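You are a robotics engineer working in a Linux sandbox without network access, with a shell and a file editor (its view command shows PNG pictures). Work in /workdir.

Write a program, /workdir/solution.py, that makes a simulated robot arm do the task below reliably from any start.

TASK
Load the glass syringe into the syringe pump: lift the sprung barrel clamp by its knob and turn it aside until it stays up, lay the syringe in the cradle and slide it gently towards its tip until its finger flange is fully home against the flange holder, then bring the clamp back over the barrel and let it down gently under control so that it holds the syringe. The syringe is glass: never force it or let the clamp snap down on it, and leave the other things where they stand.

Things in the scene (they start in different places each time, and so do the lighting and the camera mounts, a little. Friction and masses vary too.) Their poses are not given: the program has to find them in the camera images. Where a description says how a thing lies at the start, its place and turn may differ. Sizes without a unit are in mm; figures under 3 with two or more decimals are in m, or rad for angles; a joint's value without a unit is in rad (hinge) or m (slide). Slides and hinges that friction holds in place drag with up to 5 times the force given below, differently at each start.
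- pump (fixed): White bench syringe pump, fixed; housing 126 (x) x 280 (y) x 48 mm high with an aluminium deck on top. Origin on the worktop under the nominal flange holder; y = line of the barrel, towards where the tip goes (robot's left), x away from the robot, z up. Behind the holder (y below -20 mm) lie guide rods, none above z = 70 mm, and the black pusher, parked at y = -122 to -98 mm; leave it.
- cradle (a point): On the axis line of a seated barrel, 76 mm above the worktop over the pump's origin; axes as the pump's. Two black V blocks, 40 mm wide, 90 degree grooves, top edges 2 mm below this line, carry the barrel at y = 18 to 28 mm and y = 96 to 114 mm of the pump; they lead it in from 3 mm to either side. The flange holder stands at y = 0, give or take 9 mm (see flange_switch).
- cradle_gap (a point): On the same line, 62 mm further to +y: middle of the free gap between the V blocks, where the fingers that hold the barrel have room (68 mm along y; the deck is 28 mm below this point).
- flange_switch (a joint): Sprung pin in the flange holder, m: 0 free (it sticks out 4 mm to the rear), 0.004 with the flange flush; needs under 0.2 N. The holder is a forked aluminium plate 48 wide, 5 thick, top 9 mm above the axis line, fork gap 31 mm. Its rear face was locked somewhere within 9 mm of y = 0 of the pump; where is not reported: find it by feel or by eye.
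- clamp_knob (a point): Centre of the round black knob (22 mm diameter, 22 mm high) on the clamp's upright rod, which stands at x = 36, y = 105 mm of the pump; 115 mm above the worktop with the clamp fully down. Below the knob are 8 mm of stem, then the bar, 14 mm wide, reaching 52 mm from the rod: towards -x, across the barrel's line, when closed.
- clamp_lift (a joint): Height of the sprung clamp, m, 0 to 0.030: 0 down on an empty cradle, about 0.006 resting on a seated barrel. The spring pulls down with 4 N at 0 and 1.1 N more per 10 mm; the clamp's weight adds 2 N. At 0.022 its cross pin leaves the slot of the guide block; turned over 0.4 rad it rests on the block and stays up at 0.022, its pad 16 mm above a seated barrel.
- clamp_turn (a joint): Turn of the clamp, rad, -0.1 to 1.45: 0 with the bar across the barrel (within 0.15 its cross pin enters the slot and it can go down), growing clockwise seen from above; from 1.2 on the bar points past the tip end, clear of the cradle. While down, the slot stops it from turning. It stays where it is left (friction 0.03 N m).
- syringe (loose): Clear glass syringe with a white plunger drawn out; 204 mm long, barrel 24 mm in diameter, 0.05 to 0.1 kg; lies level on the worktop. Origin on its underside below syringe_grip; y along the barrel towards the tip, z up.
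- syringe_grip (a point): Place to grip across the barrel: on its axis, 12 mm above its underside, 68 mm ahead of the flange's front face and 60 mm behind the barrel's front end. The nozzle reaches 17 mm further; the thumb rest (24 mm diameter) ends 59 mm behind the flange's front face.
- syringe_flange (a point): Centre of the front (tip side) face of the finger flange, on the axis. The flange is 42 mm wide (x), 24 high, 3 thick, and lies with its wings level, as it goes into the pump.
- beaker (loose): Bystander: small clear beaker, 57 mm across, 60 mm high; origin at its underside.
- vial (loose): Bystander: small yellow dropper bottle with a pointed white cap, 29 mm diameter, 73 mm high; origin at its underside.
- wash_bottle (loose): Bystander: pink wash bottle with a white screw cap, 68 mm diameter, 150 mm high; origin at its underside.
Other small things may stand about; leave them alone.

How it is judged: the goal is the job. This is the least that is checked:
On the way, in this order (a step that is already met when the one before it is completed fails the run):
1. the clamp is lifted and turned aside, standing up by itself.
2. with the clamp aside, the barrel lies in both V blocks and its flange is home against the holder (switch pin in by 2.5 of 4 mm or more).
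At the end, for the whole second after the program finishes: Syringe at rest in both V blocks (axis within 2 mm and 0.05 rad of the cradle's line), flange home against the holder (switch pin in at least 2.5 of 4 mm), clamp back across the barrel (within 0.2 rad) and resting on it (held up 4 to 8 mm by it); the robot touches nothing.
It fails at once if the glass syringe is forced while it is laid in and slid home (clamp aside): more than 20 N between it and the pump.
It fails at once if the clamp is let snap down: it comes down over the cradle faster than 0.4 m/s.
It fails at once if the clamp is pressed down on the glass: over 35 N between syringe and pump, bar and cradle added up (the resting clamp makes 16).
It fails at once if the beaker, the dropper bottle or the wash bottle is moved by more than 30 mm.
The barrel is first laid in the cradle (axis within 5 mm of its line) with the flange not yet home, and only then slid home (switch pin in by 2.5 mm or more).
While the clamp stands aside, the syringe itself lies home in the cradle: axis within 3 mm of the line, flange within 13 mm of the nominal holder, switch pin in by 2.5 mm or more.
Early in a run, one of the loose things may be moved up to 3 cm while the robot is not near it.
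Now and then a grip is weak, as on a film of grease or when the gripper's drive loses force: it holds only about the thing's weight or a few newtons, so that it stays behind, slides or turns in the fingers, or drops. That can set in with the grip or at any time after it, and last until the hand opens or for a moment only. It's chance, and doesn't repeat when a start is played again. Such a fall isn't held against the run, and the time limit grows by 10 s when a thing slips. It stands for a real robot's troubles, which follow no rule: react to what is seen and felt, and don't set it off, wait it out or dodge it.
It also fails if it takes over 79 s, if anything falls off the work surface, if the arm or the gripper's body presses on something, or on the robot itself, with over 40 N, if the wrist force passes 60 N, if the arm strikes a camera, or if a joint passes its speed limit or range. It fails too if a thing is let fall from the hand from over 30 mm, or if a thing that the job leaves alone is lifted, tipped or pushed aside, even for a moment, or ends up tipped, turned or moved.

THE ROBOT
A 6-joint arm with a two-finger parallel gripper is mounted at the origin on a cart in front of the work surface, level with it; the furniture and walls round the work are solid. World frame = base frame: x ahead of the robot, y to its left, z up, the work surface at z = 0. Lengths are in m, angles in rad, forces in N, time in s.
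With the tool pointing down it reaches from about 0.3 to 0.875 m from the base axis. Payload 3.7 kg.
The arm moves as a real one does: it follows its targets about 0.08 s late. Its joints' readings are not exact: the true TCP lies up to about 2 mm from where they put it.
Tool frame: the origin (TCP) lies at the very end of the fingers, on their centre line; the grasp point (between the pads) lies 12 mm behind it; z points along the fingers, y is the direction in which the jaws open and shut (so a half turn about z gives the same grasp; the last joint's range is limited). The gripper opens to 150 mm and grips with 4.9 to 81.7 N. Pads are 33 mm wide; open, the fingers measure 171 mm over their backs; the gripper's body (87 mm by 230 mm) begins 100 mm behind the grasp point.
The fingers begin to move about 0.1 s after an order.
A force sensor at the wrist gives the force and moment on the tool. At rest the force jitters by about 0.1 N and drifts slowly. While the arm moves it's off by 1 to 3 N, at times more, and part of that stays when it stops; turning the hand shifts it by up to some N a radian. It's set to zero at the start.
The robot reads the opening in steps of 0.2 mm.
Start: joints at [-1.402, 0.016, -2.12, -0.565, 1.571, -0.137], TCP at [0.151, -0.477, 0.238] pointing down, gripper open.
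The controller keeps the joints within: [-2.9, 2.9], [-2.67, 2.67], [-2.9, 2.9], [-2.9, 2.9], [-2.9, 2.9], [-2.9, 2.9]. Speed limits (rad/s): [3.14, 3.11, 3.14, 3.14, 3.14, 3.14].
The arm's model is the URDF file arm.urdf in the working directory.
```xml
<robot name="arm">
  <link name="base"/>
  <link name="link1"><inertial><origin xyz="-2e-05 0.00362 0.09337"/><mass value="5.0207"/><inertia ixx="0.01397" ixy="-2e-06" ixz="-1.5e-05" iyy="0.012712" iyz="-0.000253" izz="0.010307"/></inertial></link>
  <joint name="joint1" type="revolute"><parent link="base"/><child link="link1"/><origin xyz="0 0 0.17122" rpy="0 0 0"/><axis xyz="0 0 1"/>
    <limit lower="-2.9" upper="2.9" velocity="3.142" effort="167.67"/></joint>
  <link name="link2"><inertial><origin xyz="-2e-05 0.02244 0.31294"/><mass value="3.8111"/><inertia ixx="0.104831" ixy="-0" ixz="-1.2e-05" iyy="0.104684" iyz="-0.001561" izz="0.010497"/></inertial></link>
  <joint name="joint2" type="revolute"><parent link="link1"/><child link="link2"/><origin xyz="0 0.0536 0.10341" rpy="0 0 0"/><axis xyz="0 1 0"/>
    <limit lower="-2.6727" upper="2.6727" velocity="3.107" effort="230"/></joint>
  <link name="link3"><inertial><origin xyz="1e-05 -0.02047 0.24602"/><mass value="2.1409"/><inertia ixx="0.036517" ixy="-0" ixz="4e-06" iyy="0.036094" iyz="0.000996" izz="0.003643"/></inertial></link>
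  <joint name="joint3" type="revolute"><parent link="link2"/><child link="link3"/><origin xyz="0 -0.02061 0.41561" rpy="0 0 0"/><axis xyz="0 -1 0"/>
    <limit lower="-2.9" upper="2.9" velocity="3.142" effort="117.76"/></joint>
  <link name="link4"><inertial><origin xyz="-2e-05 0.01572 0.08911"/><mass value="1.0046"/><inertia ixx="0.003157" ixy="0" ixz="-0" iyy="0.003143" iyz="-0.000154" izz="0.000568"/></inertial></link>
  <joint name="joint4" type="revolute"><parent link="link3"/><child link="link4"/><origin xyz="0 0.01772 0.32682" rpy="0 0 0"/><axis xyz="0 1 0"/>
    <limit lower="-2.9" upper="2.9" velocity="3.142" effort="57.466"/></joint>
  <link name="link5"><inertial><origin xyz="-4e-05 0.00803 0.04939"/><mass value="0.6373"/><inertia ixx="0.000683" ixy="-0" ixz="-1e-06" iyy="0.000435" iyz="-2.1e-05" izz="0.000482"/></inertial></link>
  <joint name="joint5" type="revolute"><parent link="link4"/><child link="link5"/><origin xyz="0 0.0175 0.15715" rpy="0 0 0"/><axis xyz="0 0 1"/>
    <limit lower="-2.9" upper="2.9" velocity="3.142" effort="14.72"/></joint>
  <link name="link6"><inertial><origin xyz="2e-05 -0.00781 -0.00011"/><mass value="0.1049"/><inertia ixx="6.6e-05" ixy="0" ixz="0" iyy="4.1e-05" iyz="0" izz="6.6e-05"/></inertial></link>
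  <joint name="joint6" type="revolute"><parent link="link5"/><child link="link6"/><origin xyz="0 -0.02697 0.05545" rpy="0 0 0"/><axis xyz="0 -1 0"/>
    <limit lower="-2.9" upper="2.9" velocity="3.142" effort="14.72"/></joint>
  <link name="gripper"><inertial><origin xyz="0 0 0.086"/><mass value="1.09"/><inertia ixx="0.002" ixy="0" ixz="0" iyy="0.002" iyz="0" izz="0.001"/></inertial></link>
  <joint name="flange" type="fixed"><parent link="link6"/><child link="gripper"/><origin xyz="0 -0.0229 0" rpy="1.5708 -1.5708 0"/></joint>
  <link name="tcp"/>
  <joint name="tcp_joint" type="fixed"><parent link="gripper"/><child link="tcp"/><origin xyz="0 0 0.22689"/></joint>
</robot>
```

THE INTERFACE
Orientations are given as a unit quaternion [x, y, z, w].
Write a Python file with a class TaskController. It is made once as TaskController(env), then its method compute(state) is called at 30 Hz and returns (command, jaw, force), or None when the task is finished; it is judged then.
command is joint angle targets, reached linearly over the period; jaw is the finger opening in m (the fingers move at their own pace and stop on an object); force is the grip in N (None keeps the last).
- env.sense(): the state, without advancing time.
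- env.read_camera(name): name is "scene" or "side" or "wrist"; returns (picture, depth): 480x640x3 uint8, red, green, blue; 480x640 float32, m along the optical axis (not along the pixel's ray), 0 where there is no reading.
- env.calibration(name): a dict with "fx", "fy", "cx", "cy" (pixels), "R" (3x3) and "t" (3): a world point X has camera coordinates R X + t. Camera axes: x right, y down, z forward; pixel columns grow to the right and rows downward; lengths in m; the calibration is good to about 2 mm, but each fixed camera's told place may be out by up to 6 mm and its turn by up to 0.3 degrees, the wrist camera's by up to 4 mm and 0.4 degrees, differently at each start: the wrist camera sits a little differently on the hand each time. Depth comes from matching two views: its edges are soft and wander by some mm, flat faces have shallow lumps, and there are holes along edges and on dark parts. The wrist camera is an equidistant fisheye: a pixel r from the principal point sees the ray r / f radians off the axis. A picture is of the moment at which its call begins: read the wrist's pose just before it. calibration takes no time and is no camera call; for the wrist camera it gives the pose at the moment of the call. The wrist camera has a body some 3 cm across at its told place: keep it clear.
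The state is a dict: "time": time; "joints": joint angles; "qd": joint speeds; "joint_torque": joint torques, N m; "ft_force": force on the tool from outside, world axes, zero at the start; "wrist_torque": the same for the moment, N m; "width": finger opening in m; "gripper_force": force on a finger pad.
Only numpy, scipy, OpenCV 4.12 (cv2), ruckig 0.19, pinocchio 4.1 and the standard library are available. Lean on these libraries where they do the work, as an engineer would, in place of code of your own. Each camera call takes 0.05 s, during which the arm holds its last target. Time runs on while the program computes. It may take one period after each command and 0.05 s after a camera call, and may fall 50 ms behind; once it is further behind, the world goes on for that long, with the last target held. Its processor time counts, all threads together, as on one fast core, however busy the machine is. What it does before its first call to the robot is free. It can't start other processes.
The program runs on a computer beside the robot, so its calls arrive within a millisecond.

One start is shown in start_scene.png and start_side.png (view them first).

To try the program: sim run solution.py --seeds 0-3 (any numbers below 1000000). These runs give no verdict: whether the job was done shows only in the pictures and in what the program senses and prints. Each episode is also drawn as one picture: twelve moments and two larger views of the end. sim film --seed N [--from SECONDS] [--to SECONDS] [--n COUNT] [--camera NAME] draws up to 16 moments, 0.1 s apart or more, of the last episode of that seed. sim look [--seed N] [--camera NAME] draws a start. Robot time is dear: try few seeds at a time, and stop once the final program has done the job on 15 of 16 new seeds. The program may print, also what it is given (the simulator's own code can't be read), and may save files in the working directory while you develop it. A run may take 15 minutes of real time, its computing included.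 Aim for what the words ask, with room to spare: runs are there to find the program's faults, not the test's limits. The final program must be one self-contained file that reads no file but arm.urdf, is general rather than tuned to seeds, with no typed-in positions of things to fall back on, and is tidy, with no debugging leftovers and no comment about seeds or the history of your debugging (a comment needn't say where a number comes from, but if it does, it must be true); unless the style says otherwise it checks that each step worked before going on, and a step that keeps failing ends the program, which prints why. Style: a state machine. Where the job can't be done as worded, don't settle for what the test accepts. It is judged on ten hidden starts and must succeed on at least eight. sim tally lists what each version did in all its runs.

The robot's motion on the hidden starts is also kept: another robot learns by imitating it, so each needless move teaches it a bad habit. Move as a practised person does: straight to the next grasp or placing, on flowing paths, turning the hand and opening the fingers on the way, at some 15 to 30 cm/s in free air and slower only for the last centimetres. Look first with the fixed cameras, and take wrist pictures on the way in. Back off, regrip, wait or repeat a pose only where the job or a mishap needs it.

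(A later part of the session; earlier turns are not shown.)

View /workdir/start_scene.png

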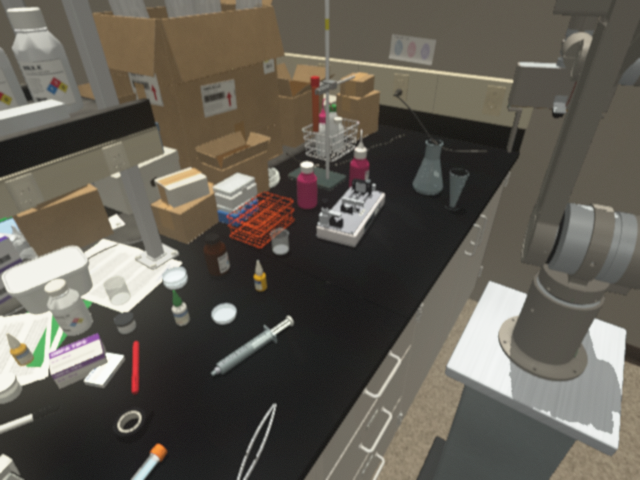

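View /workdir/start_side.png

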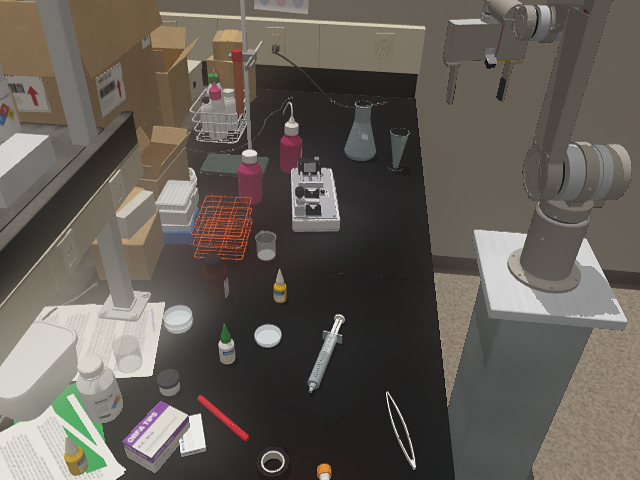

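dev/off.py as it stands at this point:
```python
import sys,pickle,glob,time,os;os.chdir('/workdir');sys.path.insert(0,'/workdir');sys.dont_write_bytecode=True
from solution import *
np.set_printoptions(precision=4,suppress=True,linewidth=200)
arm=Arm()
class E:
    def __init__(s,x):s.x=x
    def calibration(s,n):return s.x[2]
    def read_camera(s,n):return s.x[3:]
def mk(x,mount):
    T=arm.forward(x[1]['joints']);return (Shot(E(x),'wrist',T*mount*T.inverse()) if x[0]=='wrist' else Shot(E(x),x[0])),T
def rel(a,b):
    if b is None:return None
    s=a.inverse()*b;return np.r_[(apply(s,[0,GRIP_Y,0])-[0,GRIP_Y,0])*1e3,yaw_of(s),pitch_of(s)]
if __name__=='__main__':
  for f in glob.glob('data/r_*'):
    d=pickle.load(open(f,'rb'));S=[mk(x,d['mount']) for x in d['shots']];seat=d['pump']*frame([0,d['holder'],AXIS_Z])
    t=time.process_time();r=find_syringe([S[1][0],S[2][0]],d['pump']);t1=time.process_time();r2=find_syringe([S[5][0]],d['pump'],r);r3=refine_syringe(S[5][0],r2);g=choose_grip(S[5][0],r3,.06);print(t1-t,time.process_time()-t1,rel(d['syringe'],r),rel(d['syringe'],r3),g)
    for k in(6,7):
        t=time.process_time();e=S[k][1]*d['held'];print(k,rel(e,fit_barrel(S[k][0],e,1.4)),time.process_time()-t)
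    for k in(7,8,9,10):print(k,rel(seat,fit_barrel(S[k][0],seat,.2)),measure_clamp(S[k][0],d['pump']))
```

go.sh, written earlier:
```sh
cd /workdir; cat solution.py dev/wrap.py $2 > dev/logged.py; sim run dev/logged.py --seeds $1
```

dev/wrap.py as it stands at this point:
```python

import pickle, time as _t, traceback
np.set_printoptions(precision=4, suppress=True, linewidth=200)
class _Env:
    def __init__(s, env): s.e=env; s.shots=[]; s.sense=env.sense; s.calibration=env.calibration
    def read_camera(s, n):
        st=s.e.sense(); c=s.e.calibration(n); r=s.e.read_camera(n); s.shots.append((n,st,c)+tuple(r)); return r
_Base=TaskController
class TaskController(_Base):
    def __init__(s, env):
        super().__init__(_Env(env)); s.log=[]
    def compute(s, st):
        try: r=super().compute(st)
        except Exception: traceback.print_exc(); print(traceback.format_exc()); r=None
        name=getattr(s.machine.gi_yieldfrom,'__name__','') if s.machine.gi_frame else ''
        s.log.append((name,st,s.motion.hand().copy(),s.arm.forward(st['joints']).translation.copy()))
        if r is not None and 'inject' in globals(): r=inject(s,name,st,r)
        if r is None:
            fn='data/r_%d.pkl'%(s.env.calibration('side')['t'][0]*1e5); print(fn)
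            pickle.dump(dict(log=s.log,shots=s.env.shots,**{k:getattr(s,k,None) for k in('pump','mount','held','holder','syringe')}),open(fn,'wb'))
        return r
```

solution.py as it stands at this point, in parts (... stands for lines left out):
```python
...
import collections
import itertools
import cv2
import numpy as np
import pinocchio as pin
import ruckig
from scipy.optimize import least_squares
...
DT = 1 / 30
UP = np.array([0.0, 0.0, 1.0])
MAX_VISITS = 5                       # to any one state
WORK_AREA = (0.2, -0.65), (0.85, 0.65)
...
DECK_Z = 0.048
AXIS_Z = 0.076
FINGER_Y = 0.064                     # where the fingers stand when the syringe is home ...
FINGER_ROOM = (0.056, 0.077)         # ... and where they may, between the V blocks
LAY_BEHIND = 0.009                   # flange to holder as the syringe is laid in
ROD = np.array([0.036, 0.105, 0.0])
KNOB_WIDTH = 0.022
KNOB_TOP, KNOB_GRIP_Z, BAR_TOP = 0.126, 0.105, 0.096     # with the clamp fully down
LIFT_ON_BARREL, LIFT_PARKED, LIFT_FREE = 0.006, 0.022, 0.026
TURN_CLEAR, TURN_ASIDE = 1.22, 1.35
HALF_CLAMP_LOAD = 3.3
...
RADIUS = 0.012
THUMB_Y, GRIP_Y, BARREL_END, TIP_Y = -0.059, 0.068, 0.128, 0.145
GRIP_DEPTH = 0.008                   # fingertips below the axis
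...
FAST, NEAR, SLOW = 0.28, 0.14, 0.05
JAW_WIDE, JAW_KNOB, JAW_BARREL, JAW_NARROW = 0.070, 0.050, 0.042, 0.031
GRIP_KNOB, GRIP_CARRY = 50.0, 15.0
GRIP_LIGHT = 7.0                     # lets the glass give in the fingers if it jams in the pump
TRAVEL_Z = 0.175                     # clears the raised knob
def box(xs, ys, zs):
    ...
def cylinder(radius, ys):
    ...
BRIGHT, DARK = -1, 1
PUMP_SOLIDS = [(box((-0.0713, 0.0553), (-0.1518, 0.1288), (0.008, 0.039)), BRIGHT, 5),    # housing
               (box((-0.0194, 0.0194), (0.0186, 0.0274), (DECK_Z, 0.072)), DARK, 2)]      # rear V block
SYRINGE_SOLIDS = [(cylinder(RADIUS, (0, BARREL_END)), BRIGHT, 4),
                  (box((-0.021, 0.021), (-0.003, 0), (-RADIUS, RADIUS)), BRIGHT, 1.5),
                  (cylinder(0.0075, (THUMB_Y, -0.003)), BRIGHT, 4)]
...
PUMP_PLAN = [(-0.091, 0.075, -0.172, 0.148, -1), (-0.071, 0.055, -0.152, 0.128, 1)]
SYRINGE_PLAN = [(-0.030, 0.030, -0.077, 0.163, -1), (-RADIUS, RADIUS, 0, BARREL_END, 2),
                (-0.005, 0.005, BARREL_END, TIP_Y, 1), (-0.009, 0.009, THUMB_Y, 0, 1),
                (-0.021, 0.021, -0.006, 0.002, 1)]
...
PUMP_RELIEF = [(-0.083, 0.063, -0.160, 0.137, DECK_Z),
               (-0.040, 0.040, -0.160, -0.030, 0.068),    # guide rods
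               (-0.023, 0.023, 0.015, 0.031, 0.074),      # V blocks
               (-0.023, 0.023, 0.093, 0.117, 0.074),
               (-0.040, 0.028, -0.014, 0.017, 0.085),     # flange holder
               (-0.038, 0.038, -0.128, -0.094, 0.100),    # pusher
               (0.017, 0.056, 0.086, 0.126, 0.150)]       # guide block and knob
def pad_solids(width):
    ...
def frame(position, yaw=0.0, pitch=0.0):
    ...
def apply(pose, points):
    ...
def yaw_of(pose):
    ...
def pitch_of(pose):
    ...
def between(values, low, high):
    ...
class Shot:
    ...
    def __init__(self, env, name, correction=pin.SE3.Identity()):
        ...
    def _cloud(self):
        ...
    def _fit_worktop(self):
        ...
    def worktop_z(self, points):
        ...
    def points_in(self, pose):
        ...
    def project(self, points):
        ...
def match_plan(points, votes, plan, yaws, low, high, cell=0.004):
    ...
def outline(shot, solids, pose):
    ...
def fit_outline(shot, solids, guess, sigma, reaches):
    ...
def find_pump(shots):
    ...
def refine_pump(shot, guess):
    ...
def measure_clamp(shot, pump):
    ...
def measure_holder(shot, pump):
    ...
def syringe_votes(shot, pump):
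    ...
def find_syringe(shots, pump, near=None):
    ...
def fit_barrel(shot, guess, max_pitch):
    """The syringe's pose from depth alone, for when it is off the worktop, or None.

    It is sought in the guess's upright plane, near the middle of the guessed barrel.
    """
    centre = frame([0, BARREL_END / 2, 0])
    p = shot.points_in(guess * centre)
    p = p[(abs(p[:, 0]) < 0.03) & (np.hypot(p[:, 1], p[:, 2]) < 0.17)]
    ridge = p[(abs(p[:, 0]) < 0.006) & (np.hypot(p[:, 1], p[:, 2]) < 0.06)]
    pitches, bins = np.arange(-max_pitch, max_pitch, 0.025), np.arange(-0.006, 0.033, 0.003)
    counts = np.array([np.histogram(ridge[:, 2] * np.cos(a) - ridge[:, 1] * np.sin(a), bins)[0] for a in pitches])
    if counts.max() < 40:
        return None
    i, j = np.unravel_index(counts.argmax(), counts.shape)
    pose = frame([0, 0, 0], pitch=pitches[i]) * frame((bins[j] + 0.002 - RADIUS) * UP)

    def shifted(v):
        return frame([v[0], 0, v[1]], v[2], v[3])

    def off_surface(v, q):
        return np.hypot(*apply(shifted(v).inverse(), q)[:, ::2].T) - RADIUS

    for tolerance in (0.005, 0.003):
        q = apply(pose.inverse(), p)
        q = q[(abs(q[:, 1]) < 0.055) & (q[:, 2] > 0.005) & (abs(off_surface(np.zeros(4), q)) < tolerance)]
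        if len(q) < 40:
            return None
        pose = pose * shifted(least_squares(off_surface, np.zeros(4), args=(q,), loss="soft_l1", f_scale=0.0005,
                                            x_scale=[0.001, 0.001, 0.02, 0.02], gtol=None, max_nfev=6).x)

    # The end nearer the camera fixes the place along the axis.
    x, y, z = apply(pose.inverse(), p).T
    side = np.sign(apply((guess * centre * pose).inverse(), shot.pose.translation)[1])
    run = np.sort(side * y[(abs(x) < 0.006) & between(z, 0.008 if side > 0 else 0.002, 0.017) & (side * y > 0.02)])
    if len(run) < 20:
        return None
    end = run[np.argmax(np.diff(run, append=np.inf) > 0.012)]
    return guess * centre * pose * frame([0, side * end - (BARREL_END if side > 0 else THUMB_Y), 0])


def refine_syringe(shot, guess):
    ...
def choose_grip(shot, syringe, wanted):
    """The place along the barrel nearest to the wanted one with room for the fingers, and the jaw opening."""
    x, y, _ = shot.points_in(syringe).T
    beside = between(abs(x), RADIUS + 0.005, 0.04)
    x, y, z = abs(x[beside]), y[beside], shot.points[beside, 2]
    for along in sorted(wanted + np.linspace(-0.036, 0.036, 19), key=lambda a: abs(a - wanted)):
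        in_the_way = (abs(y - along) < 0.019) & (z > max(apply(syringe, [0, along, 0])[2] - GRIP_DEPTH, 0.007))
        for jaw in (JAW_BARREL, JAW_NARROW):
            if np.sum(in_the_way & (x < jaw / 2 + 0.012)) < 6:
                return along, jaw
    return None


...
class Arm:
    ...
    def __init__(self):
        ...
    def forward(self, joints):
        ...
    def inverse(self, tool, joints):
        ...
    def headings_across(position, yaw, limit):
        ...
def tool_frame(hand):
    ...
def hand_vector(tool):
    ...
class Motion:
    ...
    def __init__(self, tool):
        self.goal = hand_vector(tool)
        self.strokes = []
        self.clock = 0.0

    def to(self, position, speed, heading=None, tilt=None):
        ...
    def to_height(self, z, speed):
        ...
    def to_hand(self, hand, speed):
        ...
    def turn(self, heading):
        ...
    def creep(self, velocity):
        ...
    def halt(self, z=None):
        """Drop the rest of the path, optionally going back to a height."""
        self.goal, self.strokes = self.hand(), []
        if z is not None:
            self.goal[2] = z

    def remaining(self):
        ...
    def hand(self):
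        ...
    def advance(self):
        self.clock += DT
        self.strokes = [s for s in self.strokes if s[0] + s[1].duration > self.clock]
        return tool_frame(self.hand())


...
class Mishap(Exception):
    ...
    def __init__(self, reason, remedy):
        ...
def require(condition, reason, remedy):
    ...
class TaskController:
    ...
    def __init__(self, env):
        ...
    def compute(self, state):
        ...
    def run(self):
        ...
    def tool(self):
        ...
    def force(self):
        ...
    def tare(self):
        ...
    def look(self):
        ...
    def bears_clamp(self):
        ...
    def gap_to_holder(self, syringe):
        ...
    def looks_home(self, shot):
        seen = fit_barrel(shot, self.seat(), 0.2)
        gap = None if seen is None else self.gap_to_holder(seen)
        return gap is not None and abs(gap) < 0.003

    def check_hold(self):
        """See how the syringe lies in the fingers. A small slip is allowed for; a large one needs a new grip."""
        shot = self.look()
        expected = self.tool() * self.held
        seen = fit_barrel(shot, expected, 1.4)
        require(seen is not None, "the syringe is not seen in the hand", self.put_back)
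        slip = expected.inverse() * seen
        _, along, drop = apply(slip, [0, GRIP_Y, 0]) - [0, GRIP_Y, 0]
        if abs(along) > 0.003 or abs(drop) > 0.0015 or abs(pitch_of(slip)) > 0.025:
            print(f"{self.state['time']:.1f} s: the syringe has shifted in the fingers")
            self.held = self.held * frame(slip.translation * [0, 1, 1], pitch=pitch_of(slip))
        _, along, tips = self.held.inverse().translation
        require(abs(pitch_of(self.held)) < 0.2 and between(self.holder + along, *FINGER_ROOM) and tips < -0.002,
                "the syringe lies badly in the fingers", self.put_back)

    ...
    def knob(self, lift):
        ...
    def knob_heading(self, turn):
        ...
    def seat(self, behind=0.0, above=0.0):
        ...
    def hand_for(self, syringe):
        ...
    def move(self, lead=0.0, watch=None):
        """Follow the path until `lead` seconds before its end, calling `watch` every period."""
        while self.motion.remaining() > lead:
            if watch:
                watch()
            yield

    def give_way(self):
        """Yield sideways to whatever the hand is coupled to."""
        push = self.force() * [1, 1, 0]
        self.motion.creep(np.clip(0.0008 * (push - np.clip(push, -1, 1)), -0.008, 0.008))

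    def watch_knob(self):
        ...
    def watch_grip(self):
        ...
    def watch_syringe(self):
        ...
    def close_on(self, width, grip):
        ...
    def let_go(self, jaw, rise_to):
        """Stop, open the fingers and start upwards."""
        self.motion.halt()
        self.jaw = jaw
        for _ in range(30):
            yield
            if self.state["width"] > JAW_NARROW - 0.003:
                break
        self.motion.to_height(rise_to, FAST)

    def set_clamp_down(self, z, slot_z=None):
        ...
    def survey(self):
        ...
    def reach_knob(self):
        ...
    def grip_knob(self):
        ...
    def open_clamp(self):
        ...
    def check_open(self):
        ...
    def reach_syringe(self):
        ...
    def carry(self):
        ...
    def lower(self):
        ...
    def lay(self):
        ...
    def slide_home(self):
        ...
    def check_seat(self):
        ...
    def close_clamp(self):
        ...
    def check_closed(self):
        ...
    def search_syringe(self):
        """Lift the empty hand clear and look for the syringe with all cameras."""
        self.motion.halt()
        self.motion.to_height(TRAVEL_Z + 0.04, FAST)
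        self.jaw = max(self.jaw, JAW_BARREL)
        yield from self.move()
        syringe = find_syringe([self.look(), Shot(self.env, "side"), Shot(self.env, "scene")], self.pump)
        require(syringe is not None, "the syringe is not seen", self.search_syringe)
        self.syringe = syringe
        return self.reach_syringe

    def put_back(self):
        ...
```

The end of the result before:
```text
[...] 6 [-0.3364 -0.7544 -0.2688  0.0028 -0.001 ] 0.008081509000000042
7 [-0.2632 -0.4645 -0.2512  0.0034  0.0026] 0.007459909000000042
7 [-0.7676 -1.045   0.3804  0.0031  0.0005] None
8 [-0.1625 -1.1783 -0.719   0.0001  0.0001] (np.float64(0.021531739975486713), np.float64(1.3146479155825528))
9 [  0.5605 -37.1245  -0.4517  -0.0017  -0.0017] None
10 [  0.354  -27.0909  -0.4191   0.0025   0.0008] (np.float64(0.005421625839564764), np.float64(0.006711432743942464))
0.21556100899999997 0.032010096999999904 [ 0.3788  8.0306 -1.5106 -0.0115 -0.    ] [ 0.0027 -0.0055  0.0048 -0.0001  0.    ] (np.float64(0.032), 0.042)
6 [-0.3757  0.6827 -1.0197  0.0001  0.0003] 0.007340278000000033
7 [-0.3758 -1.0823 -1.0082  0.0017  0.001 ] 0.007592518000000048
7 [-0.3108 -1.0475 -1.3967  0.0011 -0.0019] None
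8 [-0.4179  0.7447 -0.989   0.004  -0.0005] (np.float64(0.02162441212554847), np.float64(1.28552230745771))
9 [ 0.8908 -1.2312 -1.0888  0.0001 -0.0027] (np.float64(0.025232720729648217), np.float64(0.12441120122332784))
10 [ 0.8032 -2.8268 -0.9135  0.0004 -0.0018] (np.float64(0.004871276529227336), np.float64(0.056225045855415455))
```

```bash
cd /workdir; cat > dev/ed.py <<'E'
def edit(*pairs):
    s=open('/workdir/solution.py').read()
    for a,b in pairs:
        assert s.count(a)==1,(s.count(a),a)
        s=s.replace(a,b)
    open('/workdir/solution.py','w').write(s)
E
cd dev; python - <<'E'
from ed import edit
edit(('''    # The end nearer the camera fixes the place along the axis.
''','''    # The thumb rest fixes the place along the axis; with the camera over the tip, the barrel's end does.
'''),
("side = np.sign(apply((guess * centre * pose).inverse(), shot.pose.translation)[1])","side = 1 if apply((guess * centre).inverse(), shot.pose.translation)[1] > 0.04 else -1"),
("    beside = between(abs(x), RADIUS + 0.005, 0.04)\n","    below_hand = shot.points[:, 2] < syringe.translation[2] + 0.045\n    beside = between(abs(x), RADIUS + 0.005, 0.04) & below_hand\n"),
("0.012)) < 6:","0.012)) < 10:"),
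("abs(gap) < 0.003","abs(gap) < 0.004"),("abs(drop) > 0.0015","abs(drop) > 0.002"),
("        self.clock = 0.0\n","        self.clock, self.pace = 0.0, 1.0\n"),
("self.clock += DT","self.clock += self.pace * DT"),
("self.goal, self.strokes = self.hand(), []","self.goal, self.strokes, self.pace = self.hand(), [], 1.0"),
('''    def give_way(self):''','''    def brake(self):
        """Come smoothly to a stop on the path."""
        while self.motion.remaining() > 0 and self.motion.pace > 0.2:
            self.motion.pace -= 0.15
            yield
        self.motion.halt()

    def give_way(self):'''),
('''        self.motion.halt()
        self.motion.to_height(TRAVEL_Z + 0.04''','''        yield from self.brake()
        self.motion.to_height(TRAVEL_Z + 0.04'''),
('''        self.motion.halt()
        if np.linalg''','''        yield from self.brake()
        if np.linalg'''))
E
cd ..; OMP_NUM_THREADS=1 python dev/off.py
python - <<'E'
s=open('/workdir/dev/wrap.py').read()
s=s.replace("        if r is None:\n","""        if r is None:
            import itertools as it
            o=[]
            for n,g in it.groupby(s.log,lambda l:l[0]):
                g=list(g); o.append('%s@%.1f(%.1fN)'%(n,g[0][1]['time'],max(np.linalg.norm(l[1]['ft_force']) for l in g)))
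                if n in('lay','slide_home'): o.append(str(((g[-1][3]-s.hand_for(s.seat())[:3])@s.pump.rotation*1e3).round(1)))
            print(' '.join(o))
            if s.rest is not None: print('clamp %.4f %.3f holder %.4f'%(s.lift,s.turn,s.holder),'syr',s.rest.translation,'%.2f'%yaw_of(s.rest),'pump',s.pump.translation,'%.2f'%yaw_of(s.pump))
""")
open('/workdir/dev/wrap.py','w').write(s)
E
bash dev/go.sh 2-7
```

```text
0.23843971799999997 0.032915468 [-21.9697  -7.6564   0.3528   0.0104  -0.    ] [ 0.0046 -0.018   0.0087  0.     -0.    ] (np.float64(0.060000000000000005), 0.042)
6 [-0.3364 -0.7544 -0.2688  0.0028 -0.001 ] 0.008180779999999999
7 [-0.2632 -0.4645 -0.2512  0.0034  0.0026] 0.007525287999999963
7 [-0.7676 -1.045   0.3804  0.0031  0.0005] None
8 [-0.1625 -1.1783 -0.719   0.0001  0.0001] (np.float64(0.021531739975486713), np.float64(1.3146479155825528))
9 [ 0.6158 -3.725  -0.5077 -0.0017 -0.0017] None
10 [ 0.2944 -3.4154 -0.401   0.0025  0.0008] (np.float64(0.005421625839564764), np.float64(0.006711432743942464))
0.23333297799999997 0.03374853900000008 [ 0.3788  8.0306 -1.5106 -0.0115 -0.    ] [ 0.0027 -0.0055  0.0048 -0.0001  0.    ] (np.float64(0.060000000000000005), 0.042)
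6 [-0.3757  0.6827 -1.0197  0.0001  0.0003] 0.007654948000000106
7 [-0.3758 -1.0823 -1.0082  0.0017  0.001 ] 0.007741048999999833
7 [-0.3108 -1.0475 -1.3967  0.0011 -0.0019] None
8 [-0.4179  0.7447 -0.989   0.004  -0.0005] (np.float64(0.02162441212554847), np.float64(1.28552230745771))
9 [ 0.8908 -1.2312 -1.0888  0.0001 -0.0027] (np.float64(0.025232720729648217), np.float64(0.12441120122332784))
10 [ 0.8032 -2.8268 -0.9135  0.0004 -0.0018] (np.float64(0.004871276529227336), np.float64(0.056225045855415455))
seed 2: ran (63.14 s, 0.33 s of it while the program computed)
  peaks (forces smoothed over 0.04 s; joint_speed as a share of its limit): {'wrist_N': 9.74, 'joint_speed': 0.6}
  printed:
    11.1 s: the syringe has shifted in the fingers
    22.7 s, check_closed: the syringe has moved under the clamp
    30.2 s: the syringe has shifted in the fingers
    30.2 s, carry: the syringe lies badly in the fingers
    54.2 s, check_closed: the syringe has moved under the clamp
    Giving up at grip_knob: the syringe has moved under the clamp.
    survey@0.0(0.0N) reach_knob@0.4(3.3N) grip_knob@2.7(3.8N) open_clamp@4.0(10.3N) check_open@6.6(5.6N) reach_syringe@7.3(4.1N) carry@10.5(3.8N) lower@13.0(3.4N) lay@14.2(1.8N) [ 0.2 -4.5  0.2] slide_home@15.3(3.5N) [0.2 2.9 0.2] check_seat@16.2(6.5N) grip_knob@16.8(9.3N) close_clamp@18.3(10.3N) check_closed@21.7(3.3N) grip_knob@22.7(3.9N) open_clamp@24.0(10.3N) check_open@26.5(5.0N) reach_syringe@27.1(2.2N) carry@29.5(4.1N) put_back@30.2(3.6N) reach_syringe@35.7(3.0N) carry@39.6(3.9N) lower@42.5(3.9N) lay@43.7(1.6N) [ 0.2 -9.1  0.9] slide_home@44.6(3.2N) [0.3 0.2 0.8] check_seat@45.8(5.8N) grip_knob@46.4(7.4N) close_clamp@50.0(10.8N) check_closed@53.3(3.4N) grip_knob@54.2(3.3N) open_clamp@55.4(11.6N) check_open@57.9(4.9N) reach_syringe@58.5(2.9N) slide_home@60.9(3.3N) [ 0.4 -0.1  0.5] check_seat@61.1(6.4N) @61.7(1.4N)
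    clamp 0.0223 1.323 holder 0.0025 syr [0.4402 0.2598 0.011 ] -0.09 pump [ 0.4041 -0.1997 -0.001 ] -0.18
    data/r_56339.pkl
seed 3: ran (24.56 s, 0.23 s of it while the program computed)
  peaks (forces smoothed over 0.04 s; joint_speed as a share of its limit): {'wrist_N': 9.43, 'joint_speed': 0.44}
  printed:
    The syringe is loaded and clamped.
    survey@0.0(0.0N) reach_knob@0.4(4.0N) grip_knob@3.3(2.6N) open_clamp@4.5(10.2N) check_open@7.2(4.1N) reach_syringe@7.8(3.3N) carry@11.0(4.4N) lower@13.1(3.2N) lay@14.3(1.3N) [ 0.2 -9.  -0. ] slide_home@15.5(3.9N) [ 0.1 -0.5  0. ] check_seat@16.6(4.5N) grip_knob@17.2(5.8N) close_clamp@18.8(10.6N) check_closed@22.3(3.1N) @23.2(0.5N)
    clamp 0.0053 0.029 holder -0.0061 syr [0.351  0.2515 0.0117] -0.17 pump [ 0.5435 -0.0821  0.    ] 0.03
    data/r_54670.pkl
seed 4: ran (24.61 s, 0.26 s of it while the program computed)
  peaks (forces smoothed over 0.04 s; joint_speed as a share of its limit): {'wrist_N': 9.63, 'joint_speed': 0.45}
  printed:
    The syringe is loaded and clamped.
    survey@0.0(0.0N) reach_knob@0.4(3.8N) grip_knob@3.1(2.8N) open_clamp@4.4(10.7N) check_open@7.0(3.1N) reach_syringe@7.6(3.7N) carry@10.8(4.6N) lower@13.0(3.5N) lay@14.2(1.8N) [ 0.3 -9.  -0.2] slide_home@15.5(2.8N) [ 0.3 -0.  -0.1] check_seat@16.6(5.0N) grip_knob@17.3(7.7N) close_clamp@18.8(9.9N) check_closed@22.3(3.3N) @23.2(0.6N)
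    clamp 0.0053 -0.024 holder 0.0027 syr [0.5038 0.3102 0.0119] 0.05 pump [ 0.4875 -0.0997 -0.    ] -0.19
    data/r_55196.pkl
seed 5: ran (25.57 s, 0.24 s of it while the program computed)
  peaks (forces smoothed over 0.04 s; joint_speed as a share of its limit): {'wrist_N': 9.51, 'joint_speed': 0.45}
  printed:
    The syringe is loaded and clamped.
    survey@0.0(0.0N) reach_knob@0.4(4.0N) grip_knob@3.2(2.2N) open_clamp@4.4(10.4N) check_open@7.2(4.3N) reach_syringe@7.9(3.3N) carry@11.4(3.7N) lower@14.0(2.8N) lay@15.2(2.1N) [ 0.2 -9.  -0.1] slide_home@16.5(3.1N) [ 0.3 -0.6 -0.2] check_seat@17.5(5.4N) grip_knob@18.1(8.8N) close_clamp@19.7(10.2N) check_closed@23.3(3.5N) @24.2(0.6N)
    clamp 0.0057 -0.009 holder -0.0071 syr [0.5317 0.3017 0.0105] 0.07 pump [ 0.5924 -0.192  -0.0014] -0.10
    data/r_54032.pkl
seed 6: ran (23.77 s, 0.28 s of it while the program computed)
  peaks (forces smoothed over 0.04 s; joint_speed as a share of its limit): {'wrist_N': 9.61, 'joint_speed': 0.45}
  printed:
    The syringe is loaded and clamped.
    survey@0.0(0.0N) reach_knob@0.4(3.9N) grip_knob@3.3(2.7N) open_clamp@4.6(9.7N) check_open@7.2(4.4N) reach_syringe@7.8(3.1N) carry@10.5(4.3N) lower@12.2(2.9N) lay@13.5(1.6N) [ 0.2 -9.   0.1] slide_home@14.6(2.9N) [0.3 0.3 0.2] check_seat@15.8(5.3N) grip_knob@16.4(7.4N) close_clamp@18.0(10.0N) check_closed@21.4(3.2N) @22.4(0.6N)
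    clamp 0.0057 -0.032 holder 0.0090 syr [0.4594 0.2423 0.0106] -0.37 pump [ 0.5022 -0.0309 -0.0013] -0.05
    data/r_54136.pkl
seed 7: ran (24.26 s, 0.26 s of it while the program computed)
  peaks (forces smoothed over 0.04 s; joint_speed as a share of its limit): {'wrist_N': 9.61, 'joint_speed': 0.45}
  printed:
    The syringe is loaded and clamped.
    survey@0.0(0.0N) reach_knob@0.4(3.9N) grip_knob@3.3(4.1N) open_clamp@4.6(11.2N) check_open@7.2(3.8N) reach_syringe@7.8(2.9N) carry@10.7(3.6N) lower@12.8(3.5N) lay@14.0(1.8N) [ 0.2 -9.   0.2] slide_home@15.1(3.0N) [0.4 0.2 0. ] check_seat@16.3(5.4N) grip_knob@16.9(8.9N) close_clamp@18.5(10.1N) check_closed@22.0(3.7N) @22.9(0.9N)
    clamp 0.0060 -0.022 holder -0.0031 syr [0.4013 0.2502 0.0104] -0.07 pump [ 0.5286 -0.0623 -0.0015] -0.12
    data/r_53958.pkl
seed 2 drawn, picture: /workdir/pics/film_18_2.png
seed 3 drawn, picture: /workdir/pics/film_18_3.png
seed 4 drawn, picture: /workdir/pics/film_18_4.png
seed 5 drawn, picture: /workdir/pics/film_18_5.png
seed 6 drawn, picture: /workdir/pics/film_18_6.png
seed 7 drawn, picture: /workdir/pics/film_18_7.png
6 run
```

```bash
cd /workdir; cat > dev/strip.py <<'E'
from off import *
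I=[]
for f in sorted(glob.glob('data/r_*')):
    d=pickle.load(open(f,'rb'));seat=d['pump']*frame([0,d['holder'],AXIS_Z]);tt=np.array([l[1]['time'] for l in d['log']])
    for x in d['shots'][5:]:
        s,T=mk(x,d['mount']);t=x[1]['time']
        e=T*d['held'] if abs(x[1]['width']-.024)<.001 else seat
        r=fit_barrel(s,e,.3)
        print(f[-9:-4],'%.1f'%t,rel(e,r))
        if r is None or t>31:continue
        gx,gy=np.mgrid[-.024:.024:.0004,-.07:.1:.0004];P=np.c_[gx.ravel(),gy.ravel(),np.full(gx.size,.012)]
        u=s.project(apply(e,P)).reshape(*gx.shape,2).astype(np.float32);im=cv2.remap(x[3],u,None,cv2.INTER_CUBIC)[...,::-1].copy()
        im[:10,175]=im[:10,27]=(0,0,255);cv2.putText(im,'%s %.1f'%(f[-9:-4],t),(200,12),0,.45,(0,160,0));I.append(im)
I+=[I[0]*0]*(-len(I)%4);cv2.imwrite('a.png',np.vstack([np.hstack(I[i:i+4]) for i in range(0,len(I),4)]))
E
OMP_NUM_THREADS=1 python dev/strip.py
```

View /workdir/a.png

```text
53245 9.6 None
53245 13.4 [-0.3364 -0.7544 -0.2688  0.0028 -0.001 ]
53245 17.5 [-0.2632 -0.4645 -0.2512  0.0034  0.0026]
53245 18.7 [-0.1625 -1.1783 -0.719   0.0001  0.0001]
53245 21.8 [ 0.6158 -3.725  -0.5077 -0.0017 -0.0017]
53245 24.0 [ 0.2944 -3.4154 -0.401   0.0025  0.0008]
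53626 9.4 None
53626 13.5 [-0.3757  0.6827 -1.0197  0.0001  0.0003]
53626 17.7 [-0.3758 -1.0823 -1.0082  0.0017  0.001 ]
53626 18.9 [-0.4179  0.7447 -0.989   0.004  -0.0005]
53626 22.0 [ 0.8908 -1.2312 -1.0888  0.0001 -0.0027]
53626 24.1 [ 0.8032 -2.8268 -0.9135  0.0004 -0.0018]
53958 9.4 None
53958 11.3 [-0.0875 -0.6518  0.378   0.0078  0.0009]
53958 13.4 [-0.0865 -2.0929  0.3006  0.0065  0.002 ]
53958 16.9 [ 0.3055 -1.7204 -0.0758  0.0035  0.0021]
53958 22.9 [-0.1079 -2.757   0.2227  0.0085 -0.0014]
54032 10.0 None
54032 12.0 [-0.0539 -1.4513  0.5452  0.0006  0.0001]
54032 14.7 [ 0.0048 -1.1037  0.49   -0.0014  0.0001]
54032 18.1 [ 0.4723 -2.4562 -0.2046  0.0043 -0.0002]
54032 24.2 [ 0.4422 -3.6142 -0.2549 -0.0061 -0.0041]
54136 9.1 None
54136 11.1 [-0.1057  0.3208 -0.1373 -0.0015 -0.0015]
54136 12.9 [-0.1092 -1.356  -0.1618  0.0018 -0.0005]
54136 16.4 [ 0.2392 -1.2021 -0.2575  0.0044 -0.0006]
54136 22.4 [ 0.2921 -3.3329 -0.1723 -0.0043 -0.0033]
54670 9.6 None
54670 11.6 [-0.2389 -1.299  -0.392   0.0021 -0.0005]
54670 13.8 [-0.1268 -1.3892 -0.5025 -0.0014 -0.0008]
54670 17.2 [ 0.0177 -2.1151 -0.6643  0.0025 -0.0011]
54670 23.2 [ 0.1569 -3.0763 -0.3334  0.0054 -0.0001]
55196 9.4 None
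55196 11.4 [-0.1231 -0.4944 -0.2133  0.0048  0.0015]
55196 13.7 [-0.2026 -0.6512 -0.2901  0.0053 -0.0018]
55196 17.3 [ 0.5066 -1.6991 -0.7253  0.0054 -0.0006]
55196 23.2 [ 0.6773 -4.366  -0.3066  0.004  -0.0009]
55196 23.3 [ 0.6413 -1.6382 -0.3534  0.0012 -0.0014]
56339 9.2 None
56339 11.1 [-0.1256 -4.4869  0.1063  0.005  -0.0013]
56339 13.6 [-0.1982 -2.5272  0.1532  0.0035 -0.0023]
56339 16.8 [ 0.4323 -1.3978 -0.3418 -0.0017 -0.0004]
56339 22.7 [ 0.6055 -4.3084 -0.3126  0.004  -0.0014]
56339 22.7 [ 0.8048 -4.6027 -0.286   0.0041  0.0001]
56339 27.1 [ 0.2558 -2.1818 -0.2152 -0.0011 -0.0019]
56339 28.1 [-0.1127 -0.268  -0.6671  0.0012 -0.0026]
56339 30.2 [-0.1443  2.1051  0.3571  0.0013  0.0028]
56339 38.3 None
56339 40.2 [-0.2674 39.1739 -0.6775  0.0017 -0.0038]
56339 43.2 [-0.2048 39.1751 -0.6492  0.0011 -0.0026]
56339 46.4 [ 0.931   0.4001 -0.3404 -0.0021 -0.0009]
56339 54.2 [ 0.717  -5.0962 -0.2386 -0.0011 -0.0034]
56339 54.2 [ 0.7961 -4.5238 -0.2744 -0.0003 -0.0044]
56339 58.5 [ 0.2828 -0.4346 -0.1297  0.001  -0.0021]
56339 59.5 [ 0.0805 -0.1766 -0.5071  0.0005 -0.0009]
56339 61.7 [ 0.4229 -2.0429 -0.325   0.     -0.0017]
```

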